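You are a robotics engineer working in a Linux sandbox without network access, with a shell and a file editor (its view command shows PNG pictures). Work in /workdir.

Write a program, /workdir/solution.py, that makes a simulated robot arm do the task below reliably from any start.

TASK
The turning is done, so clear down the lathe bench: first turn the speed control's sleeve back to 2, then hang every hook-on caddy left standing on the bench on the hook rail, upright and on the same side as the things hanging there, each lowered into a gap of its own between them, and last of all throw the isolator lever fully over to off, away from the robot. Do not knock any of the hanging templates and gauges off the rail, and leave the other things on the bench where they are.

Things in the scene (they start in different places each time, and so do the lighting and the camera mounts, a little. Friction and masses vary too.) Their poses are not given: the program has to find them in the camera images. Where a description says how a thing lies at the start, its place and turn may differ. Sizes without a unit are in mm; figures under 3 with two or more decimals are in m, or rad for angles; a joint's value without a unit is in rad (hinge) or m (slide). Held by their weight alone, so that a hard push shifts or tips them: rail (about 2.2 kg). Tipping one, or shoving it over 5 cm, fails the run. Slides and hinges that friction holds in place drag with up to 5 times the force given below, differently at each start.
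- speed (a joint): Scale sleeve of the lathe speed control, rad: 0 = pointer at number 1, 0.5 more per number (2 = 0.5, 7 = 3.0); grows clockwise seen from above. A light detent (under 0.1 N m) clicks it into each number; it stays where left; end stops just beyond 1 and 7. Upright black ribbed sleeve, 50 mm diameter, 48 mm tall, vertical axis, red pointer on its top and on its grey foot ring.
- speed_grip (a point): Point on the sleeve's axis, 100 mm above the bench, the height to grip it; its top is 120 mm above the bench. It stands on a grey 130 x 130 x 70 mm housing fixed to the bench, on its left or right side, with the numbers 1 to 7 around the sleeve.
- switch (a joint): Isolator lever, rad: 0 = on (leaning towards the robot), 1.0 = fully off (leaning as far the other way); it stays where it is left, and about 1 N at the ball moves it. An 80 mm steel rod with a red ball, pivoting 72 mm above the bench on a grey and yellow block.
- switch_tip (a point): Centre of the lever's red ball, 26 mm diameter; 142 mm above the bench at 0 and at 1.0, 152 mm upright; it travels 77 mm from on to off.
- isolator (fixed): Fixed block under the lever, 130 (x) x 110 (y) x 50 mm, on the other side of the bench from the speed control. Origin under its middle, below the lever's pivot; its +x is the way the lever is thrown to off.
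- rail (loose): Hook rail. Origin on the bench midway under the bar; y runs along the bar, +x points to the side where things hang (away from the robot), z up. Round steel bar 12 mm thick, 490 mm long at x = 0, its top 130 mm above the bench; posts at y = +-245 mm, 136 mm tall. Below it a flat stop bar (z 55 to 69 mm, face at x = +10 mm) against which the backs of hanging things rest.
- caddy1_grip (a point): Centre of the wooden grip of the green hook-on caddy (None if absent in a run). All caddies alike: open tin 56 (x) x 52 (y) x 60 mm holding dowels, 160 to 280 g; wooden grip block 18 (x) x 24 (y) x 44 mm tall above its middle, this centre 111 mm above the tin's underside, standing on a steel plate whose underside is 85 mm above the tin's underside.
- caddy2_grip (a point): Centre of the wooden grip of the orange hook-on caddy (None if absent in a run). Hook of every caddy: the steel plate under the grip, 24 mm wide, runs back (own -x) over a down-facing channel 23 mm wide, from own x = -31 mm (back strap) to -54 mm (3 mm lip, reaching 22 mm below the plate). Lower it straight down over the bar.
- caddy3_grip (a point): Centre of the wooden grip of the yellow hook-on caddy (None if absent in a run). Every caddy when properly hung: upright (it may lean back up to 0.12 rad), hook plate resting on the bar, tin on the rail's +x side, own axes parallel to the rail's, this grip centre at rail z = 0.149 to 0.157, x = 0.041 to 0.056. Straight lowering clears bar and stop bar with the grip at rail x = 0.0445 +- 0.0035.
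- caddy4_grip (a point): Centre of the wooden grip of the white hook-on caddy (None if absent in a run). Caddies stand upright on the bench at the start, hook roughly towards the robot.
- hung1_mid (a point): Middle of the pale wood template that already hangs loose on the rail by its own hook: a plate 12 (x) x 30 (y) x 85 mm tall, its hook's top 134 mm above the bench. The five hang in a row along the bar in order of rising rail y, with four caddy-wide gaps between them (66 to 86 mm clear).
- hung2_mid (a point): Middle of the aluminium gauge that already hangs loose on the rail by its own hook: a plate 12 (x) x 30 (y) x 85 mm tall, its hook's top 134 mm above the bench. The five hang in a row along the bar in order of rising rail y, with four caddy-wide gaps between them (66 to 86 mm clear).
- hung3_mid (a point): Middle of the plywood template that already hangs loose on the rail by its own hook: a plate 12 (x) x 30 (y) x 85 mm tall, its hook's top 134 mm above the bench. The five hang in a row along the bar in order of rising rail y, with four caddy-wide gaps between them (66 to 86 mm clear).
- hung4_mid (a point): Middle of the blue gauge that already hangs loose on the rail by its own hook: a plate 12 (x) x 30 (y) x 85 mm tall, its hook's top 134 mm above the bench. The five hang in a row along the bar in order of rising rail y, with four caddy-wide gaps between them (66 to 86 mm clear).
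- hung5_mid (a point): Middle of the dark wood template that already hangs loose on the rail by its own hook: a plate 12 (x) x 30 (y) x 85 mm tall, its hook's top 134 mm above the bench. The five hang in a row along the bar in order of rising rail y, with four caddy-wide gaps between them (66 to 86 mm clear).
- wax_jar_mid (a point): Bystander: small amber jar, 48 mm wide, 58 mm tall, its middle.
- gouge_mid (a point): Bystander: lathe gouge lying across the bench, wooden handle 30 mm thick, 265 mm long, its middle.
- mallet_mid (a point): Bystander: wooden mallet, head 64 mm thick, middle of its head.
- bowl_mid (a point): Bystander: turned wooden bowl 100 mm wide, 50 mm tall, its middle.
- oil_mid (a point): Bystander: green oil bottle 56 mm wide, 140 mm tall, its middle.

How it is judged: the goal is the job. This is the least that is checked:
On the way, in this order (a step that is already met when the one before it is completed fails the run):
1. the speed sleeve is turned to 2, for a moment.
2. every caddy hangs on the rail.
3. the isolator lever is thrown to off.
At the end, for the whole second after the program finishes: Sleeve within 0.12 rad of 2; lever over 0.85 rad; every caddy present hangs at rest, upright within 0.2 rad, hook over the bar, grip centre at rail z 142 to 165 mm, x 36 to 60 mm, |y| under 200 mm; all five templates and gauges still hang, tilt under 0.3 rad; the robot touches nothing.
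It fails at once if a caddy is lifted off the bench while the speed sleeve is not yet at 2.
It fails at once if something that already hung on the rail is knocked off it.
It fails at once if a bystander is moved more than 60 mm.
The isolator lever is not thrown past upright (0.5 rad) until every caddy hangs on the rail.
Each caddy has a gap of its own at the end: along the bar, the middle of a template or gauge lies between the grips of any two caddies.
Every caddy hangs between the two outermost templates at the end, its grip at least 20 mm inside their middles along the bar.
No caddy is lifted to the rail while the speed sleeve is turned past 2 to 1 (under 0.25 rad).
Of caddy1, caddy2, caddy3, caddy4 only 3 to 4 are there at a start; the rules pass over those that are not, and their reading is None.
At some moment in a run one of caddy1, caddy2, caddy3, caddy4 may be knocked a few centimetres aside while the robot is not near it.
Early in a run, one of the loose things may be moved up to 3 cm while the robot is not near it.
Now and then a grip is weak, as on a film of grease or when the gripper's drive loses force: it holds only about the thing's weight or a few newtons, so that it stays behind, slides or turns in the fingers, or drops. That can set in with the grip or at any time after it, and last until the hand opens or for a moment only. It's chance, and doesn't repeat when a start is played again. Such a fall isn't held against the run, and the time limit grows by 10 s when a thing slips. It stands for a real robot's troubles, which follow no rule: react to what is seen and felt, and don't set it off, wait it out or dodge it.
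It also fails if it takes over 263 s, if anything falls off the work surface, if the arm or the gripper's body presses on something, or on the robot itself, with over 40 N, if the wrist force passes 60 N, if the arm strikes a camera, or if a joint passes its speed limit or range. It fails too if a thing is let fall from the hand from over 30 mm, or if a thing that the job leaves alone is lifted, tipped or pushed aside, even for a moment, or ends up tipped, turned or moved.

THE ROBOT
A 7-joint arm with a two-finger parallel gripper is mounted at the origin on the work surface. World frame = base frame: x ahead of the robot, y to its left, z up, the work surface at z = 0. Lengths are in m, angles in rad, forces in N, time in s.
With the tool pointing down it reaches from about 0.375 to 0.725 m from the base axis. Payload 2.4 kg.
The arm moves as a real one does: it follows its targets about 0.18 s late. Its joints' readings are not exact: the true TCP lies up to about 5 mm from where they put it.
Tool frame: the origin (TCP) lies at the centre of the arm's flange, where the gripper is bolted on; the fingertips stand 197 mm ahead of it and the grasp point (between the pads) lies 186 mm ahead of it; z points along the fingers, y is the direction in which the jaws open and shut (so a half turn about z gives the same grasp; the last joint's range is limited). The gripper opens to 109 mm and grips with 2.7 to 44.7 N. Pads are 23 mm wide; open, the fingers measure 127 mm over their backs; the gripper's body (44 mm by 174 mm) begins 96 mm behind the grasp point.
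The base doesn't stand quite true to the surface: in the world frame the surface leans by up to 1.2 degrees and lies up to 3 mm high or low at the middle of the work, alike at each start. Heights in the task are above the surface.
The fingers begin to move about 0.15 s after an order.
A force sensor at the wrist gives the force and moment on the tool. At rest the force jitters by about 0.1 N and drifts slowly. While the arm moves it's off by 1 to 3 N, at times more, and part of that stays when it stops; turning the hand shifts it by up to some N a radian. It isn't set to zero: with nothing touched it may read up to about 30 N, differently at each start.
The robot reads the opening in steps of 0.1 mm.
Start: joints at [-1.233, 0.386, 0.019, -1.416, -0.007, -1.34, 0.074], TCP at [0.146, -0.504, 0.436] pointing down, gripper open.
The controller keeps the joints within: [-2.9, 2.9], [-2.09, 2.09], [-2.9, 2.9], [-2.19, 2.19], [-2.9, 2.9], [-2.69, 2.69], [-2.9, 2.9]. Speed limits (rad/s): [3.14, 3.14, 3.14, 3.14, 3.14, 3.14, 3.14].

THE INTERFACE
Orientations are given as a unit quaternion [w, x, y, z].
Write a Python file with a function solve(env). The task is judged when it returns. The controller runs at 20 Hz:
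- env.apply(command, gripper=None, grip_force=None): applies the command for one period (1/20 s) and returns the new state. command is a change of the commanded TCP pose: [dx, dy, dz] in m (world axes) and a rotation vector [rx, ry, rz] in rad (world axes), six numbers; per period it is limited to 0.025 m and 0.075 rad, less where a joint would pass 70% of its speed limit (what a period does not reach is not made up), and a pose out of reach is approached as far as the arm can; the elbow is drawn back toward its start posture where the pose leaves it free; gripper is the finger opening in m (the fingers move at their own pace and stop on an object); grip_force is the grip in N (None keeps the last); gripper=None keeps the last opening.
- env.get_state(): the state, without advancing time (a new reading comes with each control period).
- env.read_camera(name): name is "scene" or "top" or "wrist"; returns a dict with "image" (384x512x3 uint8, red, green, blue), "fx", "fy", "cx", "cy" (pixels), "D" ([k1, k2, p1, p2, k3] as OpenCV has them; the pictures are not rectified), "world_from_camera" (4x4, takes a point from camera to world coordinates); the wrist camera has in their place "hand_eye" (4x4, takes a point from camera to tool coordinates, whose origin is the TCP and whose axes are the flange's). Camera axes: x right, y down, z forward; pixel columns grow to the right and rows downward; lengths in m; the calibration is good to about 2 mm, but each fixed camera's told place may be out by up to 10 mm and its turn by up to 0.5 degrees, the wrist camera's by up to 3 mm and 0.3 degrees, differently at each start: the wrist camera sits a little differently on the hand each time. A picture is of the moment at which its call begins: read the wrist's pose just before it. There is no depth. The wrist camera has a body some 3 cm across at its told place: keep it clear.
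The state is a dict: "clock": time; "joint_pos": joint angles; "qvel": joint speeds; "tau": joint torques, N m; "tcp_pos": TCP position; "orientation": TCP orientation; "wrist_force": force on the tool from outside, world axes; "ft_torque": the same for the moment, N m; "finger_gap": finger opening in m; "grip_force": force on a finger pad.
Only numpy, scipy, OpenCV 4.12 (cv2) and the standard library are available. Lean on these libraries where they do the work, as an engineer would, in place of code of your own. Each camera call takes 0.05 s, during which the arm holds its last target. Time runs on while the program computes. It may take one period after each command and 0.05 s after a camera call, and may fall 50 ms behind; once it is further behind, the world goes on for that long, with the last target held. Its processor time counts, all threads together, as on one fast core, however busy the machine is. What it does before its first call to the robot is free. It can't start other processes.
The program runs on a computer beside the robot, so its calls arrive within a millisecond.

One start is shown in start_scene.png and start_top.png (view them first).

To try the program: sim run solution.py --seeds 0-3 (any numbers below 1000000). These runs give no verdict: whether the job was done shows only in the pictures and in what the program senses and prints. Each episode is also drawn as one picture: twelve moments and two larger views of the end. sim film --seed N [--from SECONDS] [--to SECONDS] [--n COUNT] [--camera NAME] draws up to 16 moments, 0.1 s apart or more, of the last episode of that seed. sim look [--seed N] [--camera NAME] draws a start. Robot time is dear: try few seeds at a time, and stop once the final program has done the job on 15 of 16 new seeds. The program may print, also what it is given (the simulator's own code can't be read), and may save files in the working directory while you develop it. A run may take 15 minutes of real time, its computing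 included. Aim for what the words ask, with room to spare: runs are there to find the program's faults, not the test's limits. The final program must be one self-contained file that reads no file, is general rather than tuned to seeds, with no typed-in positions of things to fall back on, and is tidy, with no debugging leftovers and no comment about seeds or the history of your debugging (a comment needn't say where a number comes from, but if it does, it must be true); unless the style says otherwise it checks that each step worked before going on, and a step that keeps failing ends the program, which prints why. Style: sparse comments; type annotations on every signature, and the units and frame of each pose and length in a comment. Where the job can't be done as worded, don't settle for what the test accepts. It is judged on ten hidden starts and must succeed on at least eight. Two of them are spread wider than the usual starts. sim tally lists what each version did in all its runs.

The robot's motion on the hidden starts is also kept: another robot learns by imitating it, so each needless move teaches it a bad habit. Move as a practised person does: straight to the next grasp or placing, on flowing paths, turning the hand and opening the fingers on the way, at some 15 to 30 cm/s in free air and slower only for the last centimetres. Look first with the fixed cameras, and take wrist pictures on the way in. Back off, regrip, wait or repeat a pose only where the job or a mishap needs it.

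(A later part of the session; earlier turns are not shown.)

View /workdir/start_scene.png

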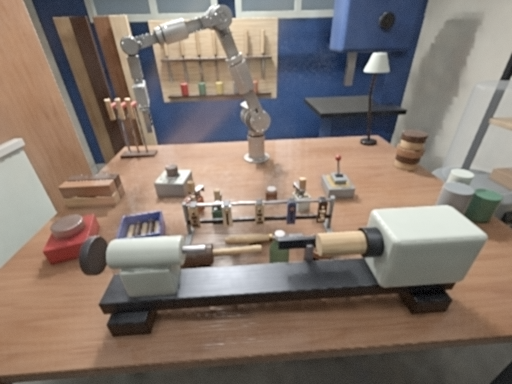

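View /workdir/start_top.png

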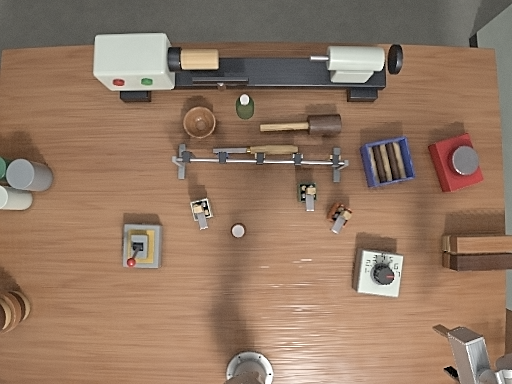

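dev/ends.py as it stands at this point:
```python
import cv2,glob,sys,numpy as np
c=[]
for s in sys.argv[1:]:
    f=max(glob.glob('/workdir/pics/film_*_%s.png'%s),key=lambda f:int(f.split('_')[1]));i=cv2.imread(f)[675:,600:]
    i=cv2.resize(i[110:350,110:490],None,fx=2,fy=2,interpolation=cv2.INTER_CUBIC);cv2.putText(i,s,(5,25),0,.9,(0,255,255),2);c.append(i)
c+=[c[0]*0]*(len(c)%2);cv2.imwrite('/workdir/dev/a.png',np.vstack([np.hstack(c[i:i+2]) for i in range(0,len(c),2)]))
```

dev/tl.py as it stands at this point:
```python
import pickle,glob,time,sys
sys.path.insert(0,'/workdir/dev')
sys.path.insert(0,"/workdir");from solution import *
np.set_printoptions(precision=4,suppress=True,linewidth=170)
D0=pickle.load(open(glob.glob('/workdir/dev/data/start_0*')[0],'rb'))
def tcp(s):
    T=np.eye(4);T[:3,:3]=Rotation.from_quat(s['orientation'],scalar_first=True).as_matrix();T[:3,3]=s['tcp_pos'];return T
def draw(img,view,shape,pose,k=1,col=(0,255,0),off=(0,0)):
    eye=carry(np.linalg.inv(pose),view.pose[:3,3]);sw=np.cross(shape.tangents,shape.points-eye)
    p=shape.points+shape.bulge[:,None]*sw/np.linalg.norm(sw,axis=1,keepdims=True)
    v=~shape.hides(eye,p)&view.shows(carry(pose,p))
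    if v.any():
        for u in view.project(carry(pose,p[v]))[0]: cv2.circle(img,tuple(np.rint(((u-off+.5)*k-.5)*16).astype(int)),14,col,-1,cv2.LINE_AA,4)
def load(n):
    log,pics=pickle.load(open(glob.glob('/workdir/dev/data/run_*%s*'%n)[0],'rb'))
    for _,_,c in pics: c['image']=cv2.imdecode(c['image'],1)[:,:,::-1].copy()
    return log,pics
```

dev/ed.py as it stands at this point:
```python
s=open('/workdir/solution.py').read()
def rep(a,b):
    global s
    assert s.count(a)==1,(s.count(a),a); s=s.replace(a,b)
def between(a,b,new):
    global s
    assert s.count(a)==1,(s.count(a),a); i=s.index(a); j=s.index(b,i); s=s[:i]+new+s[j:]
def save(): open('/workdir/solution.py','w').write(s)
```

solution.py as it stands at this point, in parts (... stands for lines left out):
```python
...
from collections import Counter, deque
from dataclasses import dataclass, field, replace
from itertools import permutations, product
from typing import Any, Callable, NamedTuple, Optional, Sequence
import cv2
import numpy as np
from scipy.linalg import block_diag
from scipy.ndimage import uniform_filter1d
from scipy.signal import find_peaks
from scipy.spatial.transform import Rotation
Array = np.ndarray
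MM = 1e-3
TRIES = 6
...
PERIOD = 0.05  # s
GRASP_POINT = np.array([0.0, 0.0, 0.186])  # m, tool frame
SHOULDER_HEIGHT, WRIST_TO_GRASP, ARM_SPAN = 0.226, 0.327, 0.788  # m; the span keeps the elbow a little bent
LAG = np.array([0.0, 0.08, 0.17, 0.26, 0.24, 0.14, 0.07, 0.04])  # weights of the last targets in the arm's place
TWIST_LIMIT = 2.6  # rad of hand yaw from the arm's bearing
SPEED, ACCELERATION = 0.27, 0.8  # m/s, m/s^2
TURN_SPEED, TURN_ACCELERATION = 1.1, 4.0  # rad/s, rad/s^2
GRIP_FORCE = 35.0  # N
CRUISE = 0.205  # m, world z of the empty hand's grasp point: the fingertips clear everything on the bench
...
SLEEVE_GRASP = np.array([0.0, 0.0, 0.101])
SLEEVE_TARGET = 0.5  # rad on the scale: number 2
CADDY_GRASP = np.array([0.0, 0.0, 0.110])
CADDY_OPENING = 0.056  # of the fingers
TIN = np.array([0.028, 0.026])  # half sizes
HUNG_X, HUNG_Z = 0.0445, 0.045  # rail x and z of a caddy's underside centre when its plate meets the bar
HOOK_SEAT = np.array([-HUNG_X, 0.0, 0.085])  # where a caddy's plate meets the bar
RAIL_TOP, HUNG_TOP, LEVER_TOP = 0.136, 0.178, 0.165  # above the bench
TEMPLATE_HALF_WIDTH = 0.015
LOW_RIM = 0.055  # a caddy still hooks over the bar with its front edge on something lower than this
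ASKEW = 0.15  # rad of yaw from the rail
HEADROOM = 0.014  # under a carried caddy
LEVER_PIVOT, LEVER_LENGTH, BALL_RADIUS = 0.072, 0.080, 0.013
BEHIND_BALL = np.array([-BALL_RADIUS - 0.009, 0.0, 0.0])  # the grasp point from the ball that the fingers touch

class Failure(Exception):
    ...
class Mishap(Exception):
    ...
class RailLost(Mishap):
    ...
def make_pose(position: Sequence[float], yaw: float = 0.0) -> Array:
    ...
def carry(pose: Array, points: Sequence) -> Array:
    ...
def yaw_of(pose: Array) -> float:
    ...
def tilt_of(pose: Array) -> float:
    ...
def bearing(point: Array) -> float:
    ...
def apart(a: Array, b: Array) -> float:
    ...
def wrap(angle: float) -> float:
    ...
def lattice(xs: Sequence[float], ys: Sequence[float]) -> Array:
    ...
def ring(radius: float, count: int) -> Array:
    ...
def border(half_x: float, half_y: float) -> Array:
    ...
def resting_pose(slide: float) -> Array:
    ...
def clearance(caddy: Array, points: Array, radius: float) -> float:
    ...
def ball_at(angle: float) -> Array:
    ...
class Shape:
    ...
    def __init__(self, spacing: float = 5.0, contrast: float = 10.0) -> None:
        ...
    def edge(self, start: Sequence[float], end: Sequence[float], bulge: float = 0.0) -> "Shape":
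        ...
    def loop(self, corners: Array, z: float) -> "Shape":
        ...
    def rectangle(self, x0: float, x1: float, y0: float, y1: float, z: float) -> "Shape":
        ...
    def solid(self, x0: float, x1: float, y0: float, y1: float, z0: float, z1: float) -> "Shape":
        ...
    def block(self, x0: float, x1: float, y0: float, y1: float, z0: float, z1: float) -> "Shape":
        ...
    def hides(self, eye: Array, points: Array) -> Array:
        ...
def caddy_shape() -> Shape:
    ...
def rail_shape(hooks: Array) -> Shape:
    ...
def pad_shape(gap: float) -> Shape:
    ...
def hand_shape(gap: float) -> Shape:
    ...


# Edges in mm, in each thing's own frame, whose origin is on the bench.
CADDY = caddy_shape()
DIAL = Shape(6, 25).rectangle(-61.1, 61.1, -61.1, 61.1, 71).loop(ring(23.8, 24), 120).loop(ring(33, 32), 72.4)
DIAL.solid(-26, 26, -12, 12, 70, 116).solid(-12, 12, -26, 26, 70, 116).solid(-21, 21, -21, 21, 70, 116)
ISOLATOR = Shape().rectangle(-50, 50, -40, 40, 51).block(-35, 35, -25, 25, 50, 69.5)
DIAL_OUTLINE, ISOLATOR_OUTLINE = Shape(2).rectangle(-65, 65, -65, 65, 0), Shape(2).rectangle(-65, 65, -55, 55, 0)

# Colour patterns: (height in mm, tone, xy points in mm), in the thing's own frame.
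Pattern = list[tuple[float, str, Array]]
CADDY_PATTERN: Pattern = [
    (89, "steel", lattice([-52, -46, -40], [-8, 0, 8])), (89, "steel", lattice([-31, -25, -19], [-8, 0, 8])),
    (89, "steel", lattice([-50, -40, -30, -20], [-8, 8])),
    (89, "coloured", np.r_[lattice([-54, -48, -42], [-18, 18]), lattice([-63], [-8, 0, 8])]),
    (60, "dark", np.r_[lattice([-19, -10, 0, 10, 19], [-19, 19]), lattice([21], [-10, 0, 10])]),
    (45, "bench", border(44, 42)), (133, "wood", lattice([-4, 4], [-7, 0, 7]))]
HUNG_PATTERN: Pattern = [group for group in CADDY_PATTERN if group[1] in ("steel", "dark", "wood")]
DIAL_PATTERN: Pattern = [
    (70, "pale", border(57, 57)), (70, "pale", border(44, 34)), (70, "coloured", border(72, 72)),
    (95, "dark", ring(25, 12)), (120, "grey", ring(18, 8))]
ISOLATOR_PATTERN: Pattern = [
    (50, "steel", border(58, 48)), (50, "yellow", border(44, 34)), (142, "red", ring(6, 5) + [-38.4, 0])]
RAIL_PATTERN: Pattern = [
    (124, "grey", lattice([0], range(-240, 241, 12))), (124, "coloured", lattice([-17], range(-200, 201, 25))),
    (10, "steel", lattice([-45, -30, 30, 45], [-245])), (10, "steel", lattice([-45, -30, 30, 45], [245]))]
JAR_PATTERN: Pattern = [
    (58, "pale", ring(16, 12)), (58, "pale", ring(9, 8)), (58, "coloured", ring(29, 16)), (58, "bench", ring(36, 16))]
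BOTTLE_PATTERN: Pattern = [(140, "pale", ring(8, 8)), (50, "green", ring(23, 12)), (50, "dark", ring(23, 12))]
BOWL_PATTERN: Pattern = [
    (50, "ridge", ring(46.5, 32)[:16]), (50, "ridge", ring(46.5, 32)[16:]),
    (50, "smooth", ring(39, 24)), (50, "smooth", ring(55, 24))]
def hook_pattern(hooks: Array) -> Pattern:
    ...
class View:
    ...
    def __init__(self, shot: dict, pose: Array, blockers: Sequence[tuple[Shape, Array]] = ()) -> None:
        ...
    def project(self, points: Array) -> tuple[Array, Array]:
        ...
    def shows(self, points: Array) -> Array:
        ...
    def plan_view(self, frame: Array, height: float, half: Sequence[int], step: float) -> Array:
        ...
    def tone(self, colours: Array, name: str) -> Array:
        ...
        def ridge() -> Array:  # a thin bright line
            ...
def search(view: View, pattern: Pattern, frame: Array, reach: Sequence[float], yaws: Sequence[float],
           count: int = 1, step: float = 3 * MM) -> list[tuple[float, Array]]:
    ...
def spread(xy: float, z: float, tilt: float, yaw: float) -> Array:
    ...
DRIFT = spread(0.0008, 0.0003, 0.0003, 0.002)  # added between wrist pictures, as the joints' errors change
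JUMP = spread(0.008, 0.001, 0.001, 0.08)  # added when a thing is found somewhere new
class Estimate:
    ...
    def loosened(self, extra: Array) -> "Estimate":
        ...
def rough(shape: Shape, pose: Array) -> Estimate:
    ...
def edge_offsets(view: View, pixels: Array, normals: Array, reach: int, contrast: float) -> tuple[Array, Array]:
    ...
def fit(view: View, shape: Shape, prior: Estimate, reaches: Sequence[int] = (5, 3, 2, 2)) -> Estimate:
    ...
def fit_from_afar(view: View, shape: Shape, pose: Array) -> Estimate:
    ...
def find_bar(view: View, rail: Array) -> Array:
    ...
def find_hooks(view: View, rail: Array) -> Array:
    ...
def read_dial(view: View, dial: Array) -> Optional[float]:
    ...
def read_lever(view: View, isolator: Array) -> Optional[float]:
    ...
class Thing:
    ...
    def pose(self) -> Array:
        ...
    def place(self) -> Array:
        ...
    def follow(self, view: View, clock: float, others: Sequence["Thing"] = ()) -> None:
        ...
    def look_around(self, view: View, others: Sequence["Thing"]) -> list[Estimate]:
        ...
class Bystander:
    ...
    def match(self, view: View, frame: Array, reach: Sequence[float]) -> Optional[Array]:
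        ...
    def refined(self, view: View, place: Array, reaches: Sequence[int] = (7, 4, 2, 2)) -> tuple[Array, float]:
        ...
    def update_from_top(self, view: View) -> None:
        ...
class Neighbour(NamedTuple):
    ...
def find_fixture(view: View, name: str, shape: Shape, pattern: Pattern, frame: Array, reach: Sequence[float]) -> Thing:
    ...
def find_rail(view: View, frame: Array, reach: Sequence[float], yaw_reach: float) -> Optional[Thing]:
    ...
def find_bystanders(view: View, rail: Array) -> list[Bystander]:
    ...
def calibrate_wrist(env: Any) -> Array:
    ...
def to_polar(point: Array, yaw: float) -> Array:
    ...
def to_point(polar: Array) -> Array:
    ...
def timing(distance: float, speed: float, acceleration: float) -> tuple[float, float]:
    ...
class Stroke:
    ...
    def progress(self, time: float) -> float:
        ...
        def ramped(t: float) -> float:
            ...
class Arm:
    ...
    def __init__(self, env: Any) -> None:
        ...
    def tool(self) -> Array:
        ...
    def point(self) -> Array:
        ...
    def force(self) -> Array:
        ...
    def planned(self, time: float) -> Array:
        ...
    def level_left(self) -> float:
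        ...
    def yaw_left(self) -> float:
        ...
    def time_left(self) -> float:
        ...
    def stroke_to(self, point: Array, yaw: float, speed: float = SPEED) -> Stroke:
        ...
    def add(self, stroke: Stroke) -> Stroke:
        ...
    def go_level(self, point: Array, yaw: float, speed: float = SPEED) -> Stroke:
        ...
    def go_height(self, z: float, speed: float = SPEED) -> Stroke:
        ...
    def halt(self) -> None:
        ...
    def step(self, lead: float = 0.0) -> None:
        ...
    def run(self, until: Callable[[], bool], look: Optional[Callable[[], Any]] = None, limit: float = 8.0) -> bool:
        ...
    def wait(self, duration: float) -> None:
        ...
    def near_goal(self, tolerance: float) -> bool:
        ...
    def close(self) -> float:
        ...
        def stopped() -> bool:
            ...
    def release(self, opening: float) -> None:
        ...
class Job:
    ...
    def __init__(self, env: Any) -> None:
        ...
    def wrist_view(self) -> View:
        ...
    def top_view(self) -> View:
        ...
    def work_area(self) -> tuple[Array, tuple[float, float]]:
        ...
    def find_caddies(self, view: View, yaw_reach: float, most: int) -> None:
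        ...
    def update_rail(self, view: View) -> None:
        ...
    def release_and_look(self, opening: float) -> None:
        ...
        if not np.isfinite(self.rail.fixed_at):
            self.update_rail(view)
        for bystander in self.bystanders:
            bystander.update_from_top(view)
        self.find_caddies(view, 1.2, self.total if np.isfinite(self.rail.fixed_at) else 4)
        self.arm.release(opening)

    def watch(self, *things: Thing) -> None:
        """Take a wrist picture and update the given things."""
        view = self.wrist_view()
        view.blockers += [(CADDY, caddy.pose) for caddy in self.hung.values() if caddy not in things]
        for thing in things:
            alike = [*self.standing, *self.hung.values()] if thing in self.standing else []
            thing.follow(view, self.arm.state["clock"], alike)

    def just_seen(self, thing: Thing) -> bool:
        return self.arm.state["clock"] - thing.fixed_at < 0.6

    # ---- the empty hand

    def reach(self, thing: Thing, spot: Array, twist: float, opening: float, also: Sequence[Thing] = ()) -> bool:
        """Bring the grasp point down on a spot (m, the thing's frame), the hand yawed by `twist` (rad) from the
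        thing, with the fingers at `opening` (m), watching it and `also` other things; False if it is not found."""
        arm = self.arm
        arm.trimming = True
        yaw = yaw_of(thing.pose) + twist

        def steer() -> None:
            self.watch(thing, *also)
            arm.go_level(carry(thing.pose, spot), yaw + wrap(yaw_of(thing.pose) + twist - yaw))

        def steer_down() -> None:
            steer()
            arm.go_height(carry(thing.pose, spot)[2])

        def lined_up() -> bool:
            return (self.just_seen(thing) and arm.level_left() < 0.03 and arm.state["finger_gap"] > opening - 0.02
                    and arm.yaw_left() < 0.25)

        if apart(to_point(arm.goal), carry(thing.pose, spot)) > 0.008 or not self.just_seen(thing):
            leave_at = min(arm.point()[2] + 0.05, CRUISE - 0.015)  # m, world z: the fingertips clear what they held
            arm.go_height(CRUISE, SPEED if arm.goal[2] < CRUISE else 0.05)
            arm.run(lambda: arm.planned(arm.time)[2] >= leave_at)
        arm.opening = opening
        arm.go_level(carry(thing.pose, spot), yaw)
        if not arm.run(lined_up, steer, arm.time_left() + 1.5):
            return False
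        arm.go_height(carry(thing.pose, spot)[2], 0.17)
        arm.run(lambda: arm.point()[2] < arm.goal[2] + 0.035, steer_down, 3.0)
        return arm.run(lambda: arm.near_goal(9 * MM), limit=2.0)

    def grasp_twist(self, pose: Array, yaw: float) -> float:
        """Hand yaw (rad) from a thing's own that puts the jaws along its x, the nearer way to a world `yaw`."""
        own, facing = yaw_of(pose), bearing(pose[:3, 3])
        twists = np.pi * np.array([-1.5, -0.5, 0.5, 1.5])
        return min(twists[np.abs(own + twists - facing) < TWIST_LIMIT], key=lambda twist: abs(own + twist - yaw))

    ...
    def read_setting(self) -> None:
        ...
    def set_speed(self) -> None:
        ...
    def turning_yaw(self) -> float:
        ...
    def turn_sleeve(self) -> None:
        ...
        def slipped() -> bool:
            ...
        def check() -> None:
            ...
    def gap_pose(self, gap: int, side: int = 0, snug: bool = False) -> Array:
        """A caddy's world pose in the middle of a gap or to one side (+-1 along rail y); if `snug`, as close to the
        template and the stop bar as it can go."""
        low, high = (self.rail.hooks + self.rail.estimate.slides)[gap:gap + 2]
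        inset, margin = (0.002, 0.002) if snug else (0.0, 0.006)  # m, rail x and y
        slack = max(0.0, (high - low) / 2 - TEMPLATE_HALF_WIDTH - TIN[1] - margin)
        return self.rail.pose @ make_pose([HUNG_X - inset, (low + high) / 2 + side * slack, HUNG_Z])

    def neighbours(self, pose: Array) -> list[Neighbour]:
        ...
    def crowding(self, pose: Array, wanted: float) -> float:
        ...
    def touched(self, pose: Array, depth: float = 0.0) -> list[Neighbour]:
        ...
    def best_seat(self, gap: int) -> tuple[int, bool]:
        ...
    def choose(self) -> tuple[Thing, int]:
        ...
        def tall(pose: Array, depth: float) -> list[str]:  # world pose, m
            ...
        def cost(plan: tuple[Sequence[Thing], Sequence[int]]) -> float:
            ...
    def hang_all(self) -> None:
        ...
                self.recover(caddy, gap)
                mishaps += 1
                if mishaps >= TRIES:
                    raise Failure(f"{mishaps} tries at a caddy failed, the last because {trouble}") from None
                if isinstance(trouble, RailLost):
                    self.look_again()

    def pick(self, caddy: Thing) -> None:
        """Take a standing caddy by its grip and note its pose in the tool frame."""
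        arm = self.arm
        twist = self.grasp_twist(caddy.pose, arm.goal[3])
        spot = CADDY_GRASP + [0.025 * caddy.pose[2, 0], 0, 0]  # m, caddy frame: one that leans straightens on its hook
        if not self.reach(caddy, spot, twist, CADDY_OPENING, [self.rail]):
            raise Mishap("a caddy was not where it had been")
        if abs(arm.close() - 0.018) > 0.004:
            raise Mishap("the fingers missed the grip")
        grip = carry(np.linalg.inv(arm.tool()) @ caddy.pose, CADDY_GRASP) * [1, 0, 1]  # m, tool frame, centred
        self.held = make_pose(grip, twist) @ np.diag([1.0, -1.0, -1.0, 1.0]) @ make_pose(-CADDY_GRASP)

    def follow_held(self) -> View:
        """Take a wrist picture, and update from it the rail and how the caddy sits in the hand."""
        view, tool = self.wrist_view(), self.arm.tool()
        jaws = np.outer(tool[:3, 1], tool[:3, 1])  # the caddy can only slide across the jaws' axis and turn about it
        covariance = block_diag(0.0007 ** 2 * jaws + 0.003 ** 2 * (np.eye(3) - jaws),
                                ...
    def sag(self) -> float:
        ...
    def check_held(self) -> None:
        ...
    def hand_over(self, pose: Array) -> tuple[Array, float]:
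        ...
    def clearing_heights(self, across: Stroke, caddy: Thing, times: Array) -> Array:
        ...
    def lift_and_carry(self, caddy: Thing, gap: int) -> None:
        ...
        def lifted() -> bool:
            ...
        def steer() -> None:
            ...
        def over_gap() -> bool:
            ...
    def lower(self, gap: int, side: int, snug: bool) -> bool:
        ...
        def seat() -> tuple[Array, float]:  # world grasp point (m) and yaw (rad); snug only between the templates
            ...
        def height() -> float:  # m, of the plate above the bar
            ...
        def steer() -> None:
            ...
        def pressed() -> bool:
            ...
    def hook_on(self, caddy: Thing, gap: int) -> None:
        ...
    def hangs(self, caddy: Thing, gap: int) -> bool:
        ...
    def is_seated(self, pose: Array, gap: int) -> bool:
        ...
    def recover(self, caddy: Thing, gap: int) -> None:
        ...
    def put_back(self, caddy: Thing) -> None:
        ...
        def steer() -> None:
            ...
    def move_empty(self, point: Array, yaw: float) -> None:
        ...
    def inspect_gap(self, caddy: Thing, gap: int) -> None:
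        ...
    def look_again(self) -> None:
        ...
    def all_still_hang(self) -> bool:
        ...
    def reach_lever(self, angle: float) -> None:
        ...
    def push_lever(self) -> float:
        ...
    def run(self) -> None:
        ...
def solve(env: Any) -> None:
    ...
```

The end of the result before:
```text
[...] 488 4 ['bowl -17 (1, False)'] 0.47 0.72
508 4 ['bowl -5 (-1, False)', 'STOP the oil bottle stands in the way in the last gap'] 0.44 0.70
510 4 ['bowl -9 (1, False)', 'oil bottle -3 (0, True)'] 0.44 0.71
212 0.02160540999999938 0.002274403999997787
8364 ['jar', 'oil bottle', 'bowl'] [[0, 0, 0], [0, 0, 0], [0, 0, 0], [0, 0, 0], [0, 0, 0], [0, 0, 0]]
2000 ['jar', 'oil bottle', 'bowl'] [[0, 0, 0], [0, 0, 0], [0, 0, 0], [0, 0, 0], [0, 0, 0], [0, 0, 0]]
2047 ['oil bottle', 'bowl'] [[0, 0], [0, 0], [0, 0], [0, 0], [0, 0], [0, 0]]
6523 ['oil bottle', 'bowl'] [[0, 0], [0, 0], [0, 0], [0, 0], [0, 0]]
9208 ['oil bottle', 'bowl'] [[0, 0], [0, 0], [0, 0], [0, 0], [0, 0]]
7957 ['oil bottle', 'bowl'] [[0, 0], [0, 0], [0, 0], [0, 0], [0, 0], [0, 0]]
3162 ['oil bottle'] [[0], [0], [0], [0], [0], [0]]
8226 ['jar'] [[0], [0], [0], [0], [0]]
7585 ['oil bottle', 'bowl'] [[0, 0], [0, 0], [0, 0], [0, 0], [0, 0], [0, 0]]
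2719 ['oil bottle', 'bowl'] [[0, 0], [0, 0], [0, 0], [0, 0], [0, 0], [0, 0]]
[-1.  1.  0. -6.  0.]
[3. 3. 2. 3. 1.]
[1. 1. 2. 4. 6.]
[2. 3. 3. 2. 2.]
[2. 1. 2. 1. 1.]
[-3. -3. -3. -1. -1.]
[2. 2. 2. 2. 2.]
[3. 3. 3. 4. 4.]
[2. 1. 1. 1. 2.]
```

```bash
cd /workdir; md5sum solution.py; sim run solution.py --seeds 308 | grep -v "drawn\|printed"; sim tally | tail -1; python dev/ends.py 308
```

View /workdir/dev/a.png

```text
64bbb316c607ccdb6d00274924cc07f9  solution.py
seed 308: ran (33.25 s, 0.2 s of it while the program computed)
  peaks (forces smoothed over 0.04 s; joint_speed as a share of its limit): {'wrist_N': 14.99, 'joint_speed': 0.37}
    At 22.7 s the grip on the caddy gave way: recovering.
    Done: sleeve at 0.50 rad, 3 caddies hung, lever at 1.02 rad.
1 run
version 15, solution.py as it stands: 1 runs, on seeds 308; peak wrist force 15 N, highest fall 0 mm, largest shift of a thing to be left alone 0 mm
```

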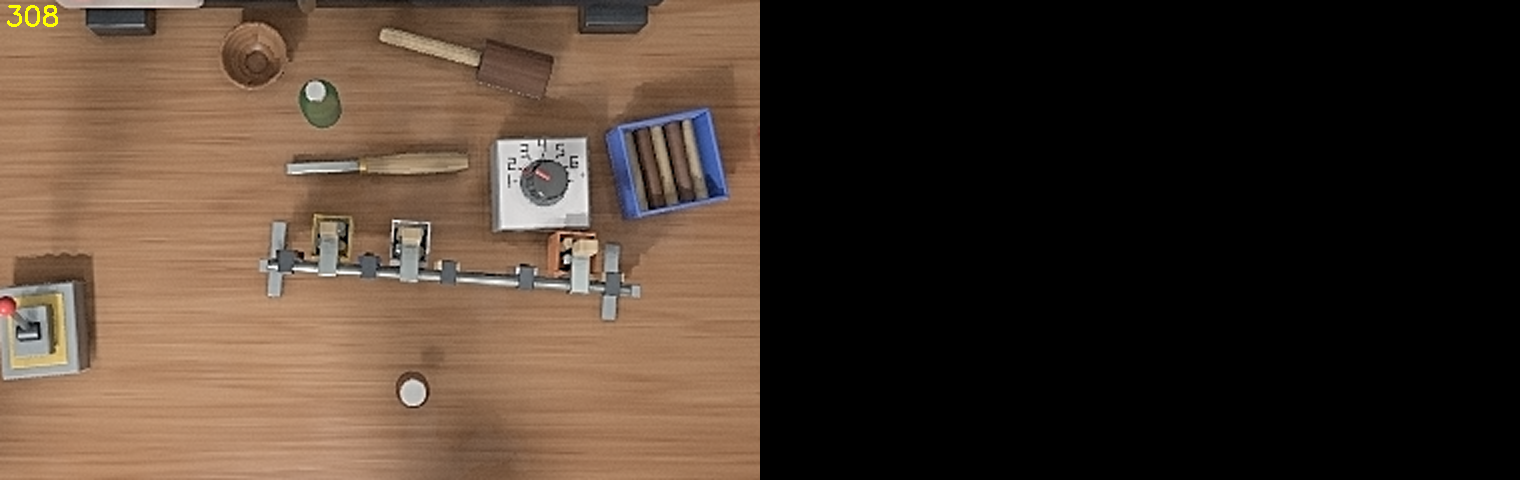

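```bash
cd /workdir; md5sum solution.py; sim run solution.py --seeds 600-603 | grep -v "drawn\|printed"; sim tally | tail -1; python dev/ends.py 600 601 602 603
```

View /workdir/dev/a.png

```text
64bbb316c607ccdb6d00274924cc07f9  solution.py
seed 600: stopped at 20.36 s: the force at the wrist passed 60 N (20.36 s, 0.18 s of it while the program computed)
  peaks (forces smoothed over 0.04 s; joint_speed as a share of its limit): {'wrist_N': 61.74, 'joint_speed': 0.37}
    At 8.4 s the grip on the caddy gave way: recovering.
seed 601: ran (34.63 s, 0.17 s of it while the program computed)
  peaks (forces smoothed over 0.04 s; joint_speed as a share of its limit): {'wrist_N': 14.83, 'joint_speed': 0.37}
    Done: sleeve at 0.51 rad, 4 caddies hung, lever at 1.01 rad.
seed 602: ran (34.23 s, 0.13 s of it while the program computed)
  peaks (forces smoothed over 0.04 s; joint_speed as a share of its limit): {'wrist_N': 13.39, 'joint_speed': 0.36}
    Done: sleeve at 0.50 rad, 4 caddies hung, lever at 1.02 rad.
seed 603: ran (35.05 s, 0.2 s of it while the program computed)
  peaks (forces smoothed over 0.04 s; joint_speed as a share of its limit): {'wrist_N': 13.83, 'joint_speed': 0.53}
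    Done: sleeve at 0.51 rad, 4 caddies hung, lever at 1.00 rad.
4 run
version 15, solution.py as it stands: 5 runs, on seeds 308,600-603; peak wrist force 62 N, highest fall 0 mm, largest shift of a thing to be left alone 0 mm
```

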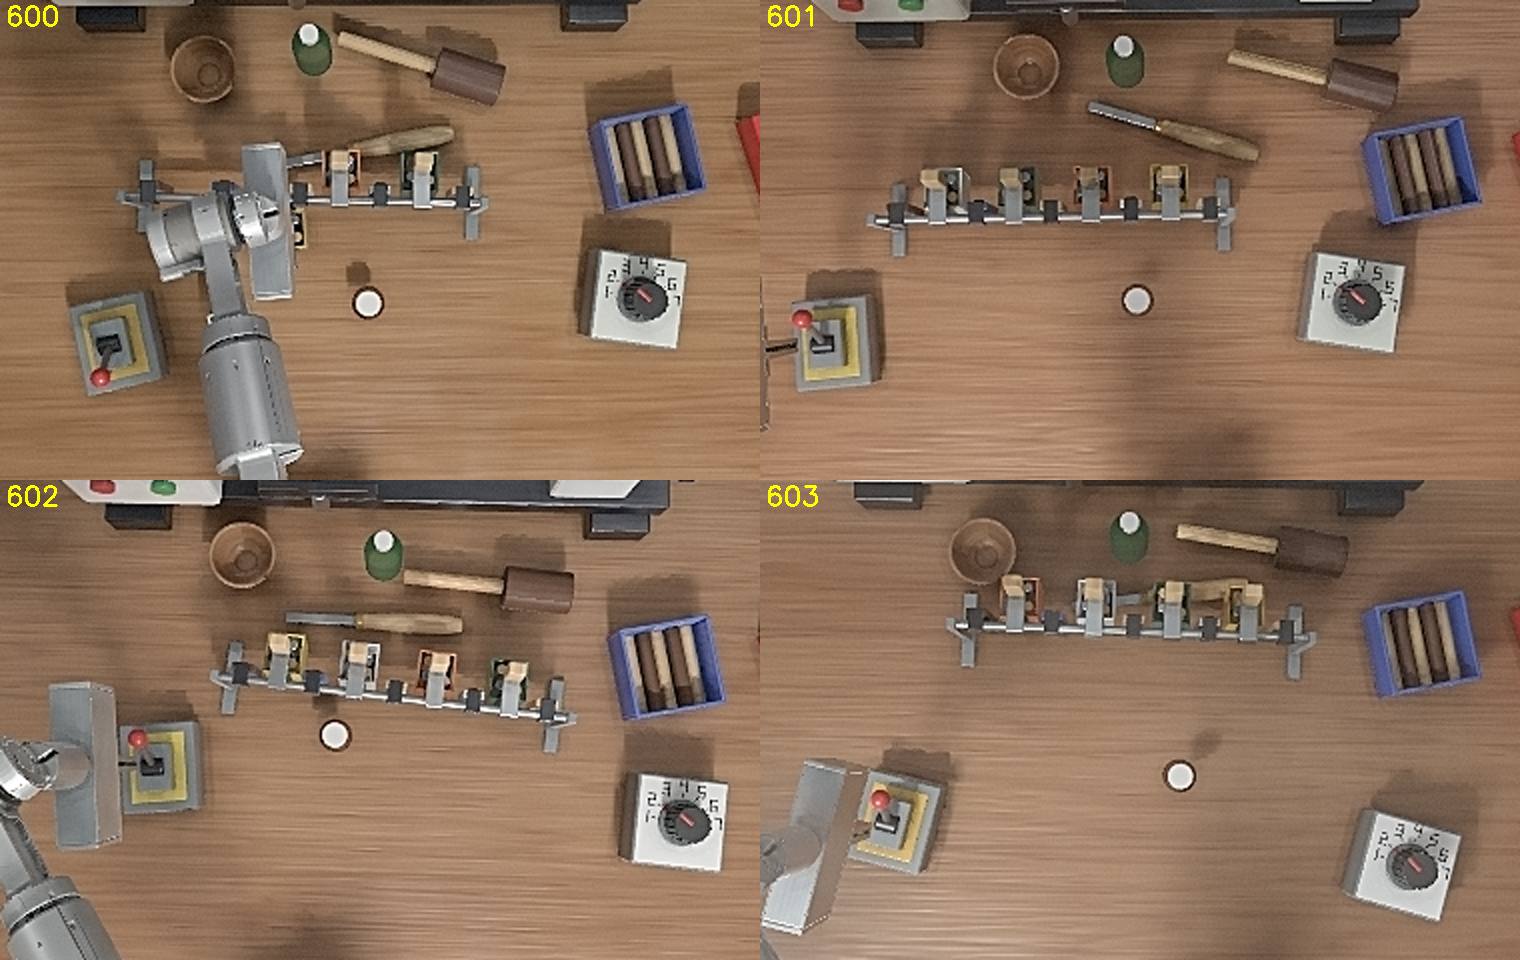

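```bash
cd /workdir; sim film --seed 600 --camera wrist --from 19.3 --to 20.36 --n 6; sim film --seed 600 --camera top --n 2 --from 0 --to 17.5; ls -t pics | head -2; cd dev; cat > t38.py <<'E'
from tl import *
class Env:
    def __init__(s,im): s.im=im
    def get_state(s): return D0['state']
    def read_camera(s,n): return dict(D0[n],image=s.im) if n=='top' else D0[n]
R=[]
for f in sorted(glob.glob('/workdir/dev/looks/top_*')):
    j=Job(Env(cv2.imread(f)[:,:,::-1].copy()));I=np.linalg.inv(j.rail.pose)
    for c in j.standing:
        L=I@c.pose
        if abs(L[1,3])<.29: R.append((round(abs(L[0,3])*1e3),f[-7:-4],(L[:2,3]*1e3).round().tolist(),round(yaw_of(L),2)))
R.sort();print(len(R));[print(r) for r in R[:22]]
E
f=$(sim look --seed 600 --camera top | awk '{print $2}'); mv $f looks/top_600.png; python t38.py
```

```text
picture: /workdir/pics/part_11_600.png
picture: /workdir/pics/part_12_600.png
part_12_600.png
part_11_600.png
655
(50, '502', [-50.0, 169.0], 0.02)
(55, '429', [-55.0, 122.0], -0.35)
(56, '106', [-56.0, -165.0], 0.1)
(56, '159', [-56.0, -115.0], 0.17)
(57, '142', [-57.0, -135.0], -0.09)
(57, '503', [-57.0, 57.0], 0.17)
(57, '535', [-57.0, 55.0], -0.14)
(58, '114', [-58.0, -154.0], -0.22)
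(58, '446', [-58.0, -164.0], -0.14)
(58, '508', [-58.0, 64.0], 0.17)
(59, '466', [-59.0, -126.0], -0.4)
(60, '468', [-60.0, 0.0], 0.15)
(61, '125', [-61.0, -47.0], -0.11)
(61, '531', [-61.0, -104.0], 0.21)
(62, '407', [-62.0, -6.0], -0.04)
(62, '518', [-62.0, -67.0], 0.13)
(63, '128', [-63.0, -125.0], -0.6)
(63, '139', [-63.0, -67.0], 0.25)
(63, '308', [-63.0, 35.0], -0.02)
(63, '426', [-63.0, 88.0], -0.52)
(63, '453', [-63.0, -96.0], -0.04)
(63, '534', [-63.0, -154.0], -0.1)
```

View /workdir/pics/part_11_600.png

View /workdir/pics/part_12_600.png

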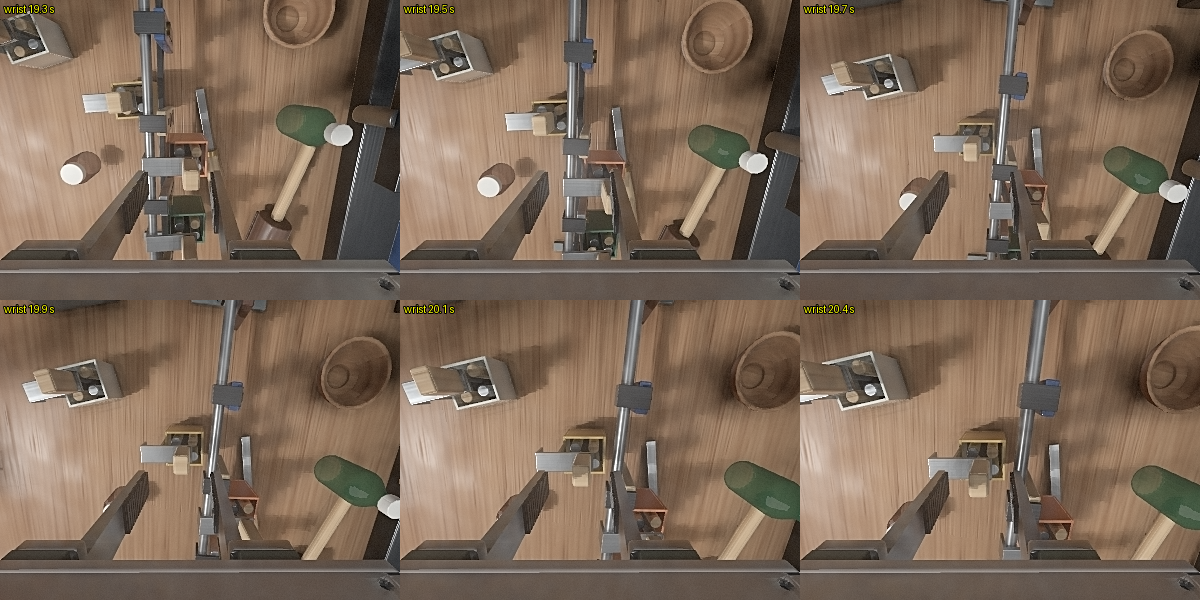

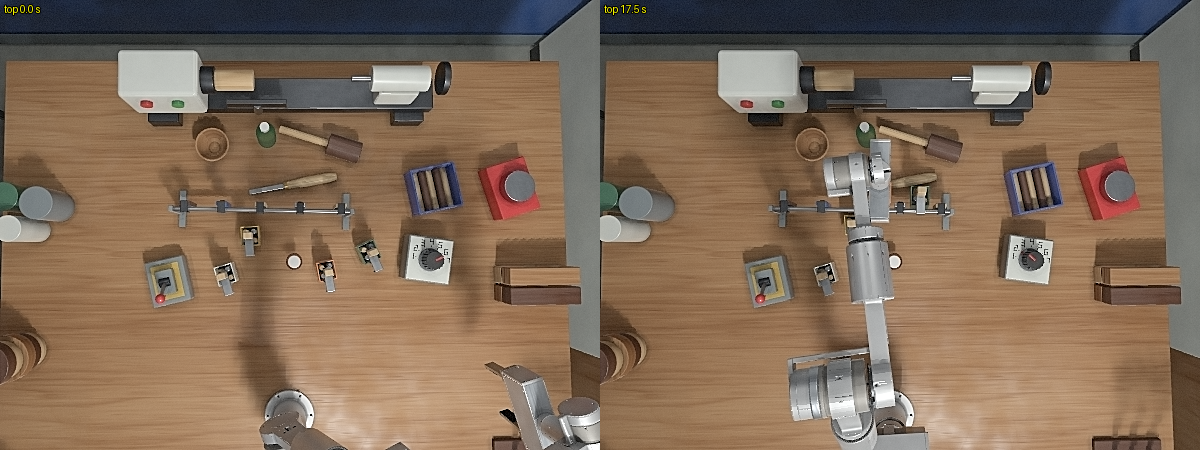

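```bash
cd /workdir/dev; cp ../solution.py sol_v15.py; python - <<'E'
from ed import *
between('    def reach(self','    def grasp_twist','''    def aim(self, thing: Thing, spot: Array, twist: float) -> None:
        """Head level for a spot (m, the thing's frame), the hand yawed by `twist` (rad) from the thing."""
        yaw = self.arm.goal[3]
        self.arm.go_level(carry(thing.pose, spot), yaw + wrap(yaw_of(thing.pose) + twist - yaw))

    def line_up(self, thing: Thing, spot: Array, twist: float, opening: float) -> bool:
        """Swing over a spot (m, the thing's frame), the hand yawed by `twist` (rad) from the thing and the fingers
        going to `opening` (m); returns on the move, False if the wrist camera does not find the thing."""
        arm = self.arm
        arm.trimming = True

        def steer() -> None:
            self.watch(thing)
            self.aim(thing, spot, twist)

        def lined_up() -> bool:
            return (self.just_seen(thing) and arm.level_left() < 0.03 and arm.state["finger_gap"] > opening - 0.02
                    and arm.yaw_left() < 0.25)

        if apart(to_point(arm.goal), carry(thing.pose, spot)) > 0.008 or not self.just_seen(thing):
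            leave_at = min(arm.point()[2] + 0.05, CRUISE - 0.015)  # m, world z: the fingertips clear what they held
            arm.go_height(CRUISE, SPEED if arm.goal[2] < CRUISE else 0.05)
            arm.run(lambda: arm.planned(arm.time)[2] >= leave_at)
        arm.opening = opening
        arm.go_level(carry(thing.pose, spot), yaw_of(thing.pose) + twist)
        return arm.run(lined_up, steer, arm.time_left() + 1.5)

    def descend(self, thing: Thing, spot: Array, twist: float) -> bool:
        """Bring the grasp point down on the spot (m, the thing's frame) at the twist (rad) that it is lined up for;
        False if the fingers meet something."""
        arm = self.arm
        forces = deque([arm.force()[2]], 11)  # N, along the fingers

        def steer() -> None:
            self.watch(thing)
            self.aim(thing, spot, twist)
            arm.go_height(carry(thing.pose, spot)[2])

        def blocked() -> bool:
            forces.append(arm.force()[2])
            return np.median(forces) - forces[-1] > 8.0

        arm.go_height(carry(thing.pose, spot)[2], 0.17)
        arm.run(lambda: blocked() or arm.point()[2] < arm.goal[2] + 0.035, steer, 3.0)
        if arm.run(lambda: blocked() or arm.near_goal(9 * MM), limit=2.0) and not blocked():
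            return True
        arm.halt()
        arm.goal[2] = arm.point()[2] + 0.01
        arm.wait(0.2)
        return False

    def reach(self, thing: Thing, spot: Array, twist: float, opening: float) -> bool:
        """Line up and descend in one move; spot and opening in m, twist in rad, as for `line_up`."""
        return self.line_up(thing, spot, twist, opening) and self.descend(thing, spot, twist)

''')
between('    def watch(','    def just_seen','''    def watch(self, thing: Thing) -> None:
        """Take a wrist picture and update a thing; with a caddy, the rail too."""
        view, clock = self.wrist_view(), self.arm.state["clock"]
        view.blockers += [(CADDY, caddy.pose) for caddy in self.hung.values()]
        if thing in self.standing:
            thing.follow(view, clock, [*self.standing, *self.hung.values()])
            self.rail.follow(view, clock)
        else:
            thing.follow(view, clock)

''')
between('        twist = self.grasp_twist(caddy.pose, arm.goal[3])\n        spot','        if abs(arm.close() - 0.018)','''        spot = CADDY_GRASP + [0.025 * caddy.pose[2, 0], 0, 0]  # m, caddy frame: one that leans straightens on its hook
        for _ in range(TRIES):
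            twist = self.grasp_twist(caddy.pose, arm.goal[3])
            if not self.line_up(caddy, spot, twist, CADDY_OPENING):
                raise Mishap("a caddy was not where it had been")
            if not self.way_out(caddy):
                break
            self.draw_clear(caddy)
        else:
            raise Failure("a caddy is stuck under the rail")
        if not self.descend(caddy, spot, twist):
            raise Mishap("the fingers met something beside a caddy")
''')
rep('''    def pick(self''','''    def way_out(self, caddy: Thing) -> float:
        """How far (m, rail x) a caddy on the bench must move before it can be gripped and lifted past the bar."""
        local = np.linalg.inv(self.rail.pose) @ caddy.pose
        points = carry(local, PICK_OUTLINE.points)
        xs = points[np.abs(points[:, 1]) < 0.255, 0]
        if local[2, 3] > HUNG_Z / 2 or not len(xs):
            return 0.0
        return min(0.0, RAIL_FRONT - xs.max()) if local[0, 3] < 0 else max(0.0, RAIL_BACK - xs.min())

    def draw_clear(self, caddy: Thing) -> None:
        """Take a caddy with the jaws along the bar and stand it further from the rail."""
        print("A caddy stands too close to the rail: drawing it clear.")
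        arm, square = self.arm, abs(caddy.pose[:3, 0] @ self.rail.pose[:3, 0]) > np.sqrt(0.5)
        jaws = caddy.pose @ make_pose([0, 0, 0], np.pi / 2 if square else 0.0)  # world; x is the way they shut
        twist = yaw_of(jaws) + self.grasp_twist(jaws, arm.goal[3]) - yaw_of(caddy.pose)
        way = self.way_out(caddy)
        if not self.reach(caddy, CADDY_GRASP, twist, 0.04) or arm.close() < 0.012:
            raise Mishap("the fingers could not get at a caddy under the rail")
        shift = (way + np.copysign(0.015, way)) * self.rail.pose[:3, 0]  # m, world
        arm.go_height(arm.goal[2] + 3 * MM)
        arm.go_level(to_point(arm.goal) + shift, arm.goal[3], 0.08)
        arm.run(lambda: not arm.strokes)
        arm.go_height(arm.goal[2] - 3 * MM)
        arm.wait(0.15)
        arm.release(0.04)
        caddy.estimate, caddy.fixed_at = rough(CADDY, make_pose(shift) @ caddy.pose), -np.inf

    def pick(self''')
rep('''TEMPLATE_HALF_WIDTH''' + ' = 0.015\n','''RAIL_FRONT, RAIL_BACK = -0.011, 0.024  # rail x: just clear of the templates and their hooks
TEMPLATE_HALF_WIDTH = 0.015
''')
rep('''Shape(2).rectangle(-65, 65, -55, 55, 0)
''','''Shape(2).rectangle(-65, 65, -55, 55, 0)
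PICK_OUTLINE = Shape(2).rectangle(-28, 28, -26, 26, 0).rectangle(-57, 37, -12, 12, 0)  # tin, hook and open fingers
''')
save()
E
awk 'length>120' ../solution.py; cat > t39.py <<'E'
from tl import *
class Env:
    def __init__(s,im): s.im=im
    def get_state(s): return D0['state']
    def read_camera(s,n): return dict(D0[n],image=s.im) if n=='top' else D0[n]
for f in sorted(glob.glob('/workdir/dev/looks/top_*')):
    j=Job(Env(cv2.imread(f)[:,:,::-1].copy()))
    for c in j.standing:
        if j.way_out(c): print(f[-7:-4],round(j.way_out(c)*1e3),(carry(np.linalg.inv(j.rail.pose),c.place)*1e3).round())
# false alarms of the descent guard in the logged runs
for f in sorted(glob.glob('/workdir/dev/data/run_2[12][4-9]*')+glob.glob('/workdir/dev/data/run_23*')):
    log,_=pickle.load(open(f,'rb'));F=np.array([tcp(s)[:3,2]@s['wrist_force'] for _,_,s in log]);z=np.array([s['tcp_pos'][2] for _,_,s in log]);G=np.array([s['grip_force'] for _,_,s in log]);gap=np.array([s['finger_gap'] for _,_,s in log])
    print(f[-8:-4],round(max(np.median(F[i-10:i+1])-F[i] for i in range(11,len(F)) if z[i]<z[i-1]-.001 and (gap[i]>.05 or gap[i]<.005)),1),end='; ')
E
python t39.py; cd ..; cat solution.py dev/wrap.txt > dev/logged.py; sim run dev/logged.py --seeds 600 | grep -v "printed"; sim tally | tail -2; python dev/ends.py 600
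```

View /workdir/dev/a.png

```text
6080 1.1; 1710 1.6; 3039 1.3; 8506 1.0; 9068 1.5; 9208 1.2; 7957 1.5; 3162 2.3; 8226 1.4; 7585 1.8; 2719 3.4; 6523 2.3; 2047 1.8; 8364 1.9; 2000 2.0; seed 600: ran (40.3 s, 0.4 s of it while the program computed)
  peaks (forces smoothed over 0.04 s; joint_speed as a share of its limit): {'wrist_N': 15.36, 'joint_speed': 0.37}
    A caddy stands too close to the rail: drawing it clear.
    Done: sleeve at 0.51 rad, 4 caddies hung, lever at 1.01 rad.
    /workdir/dev/data/run_26476021.pkl clock 38.8
seed 600 drawn, picture: /workdir/pics/film_58_600.png
1 run
version 16, dev/logged.py: 1 runs, on seeds 600; peak wrist force 15 N, highest fall 0 mm, largest shift of a thing to be left alone 0 mm
The program as it stands hasn't run.
```

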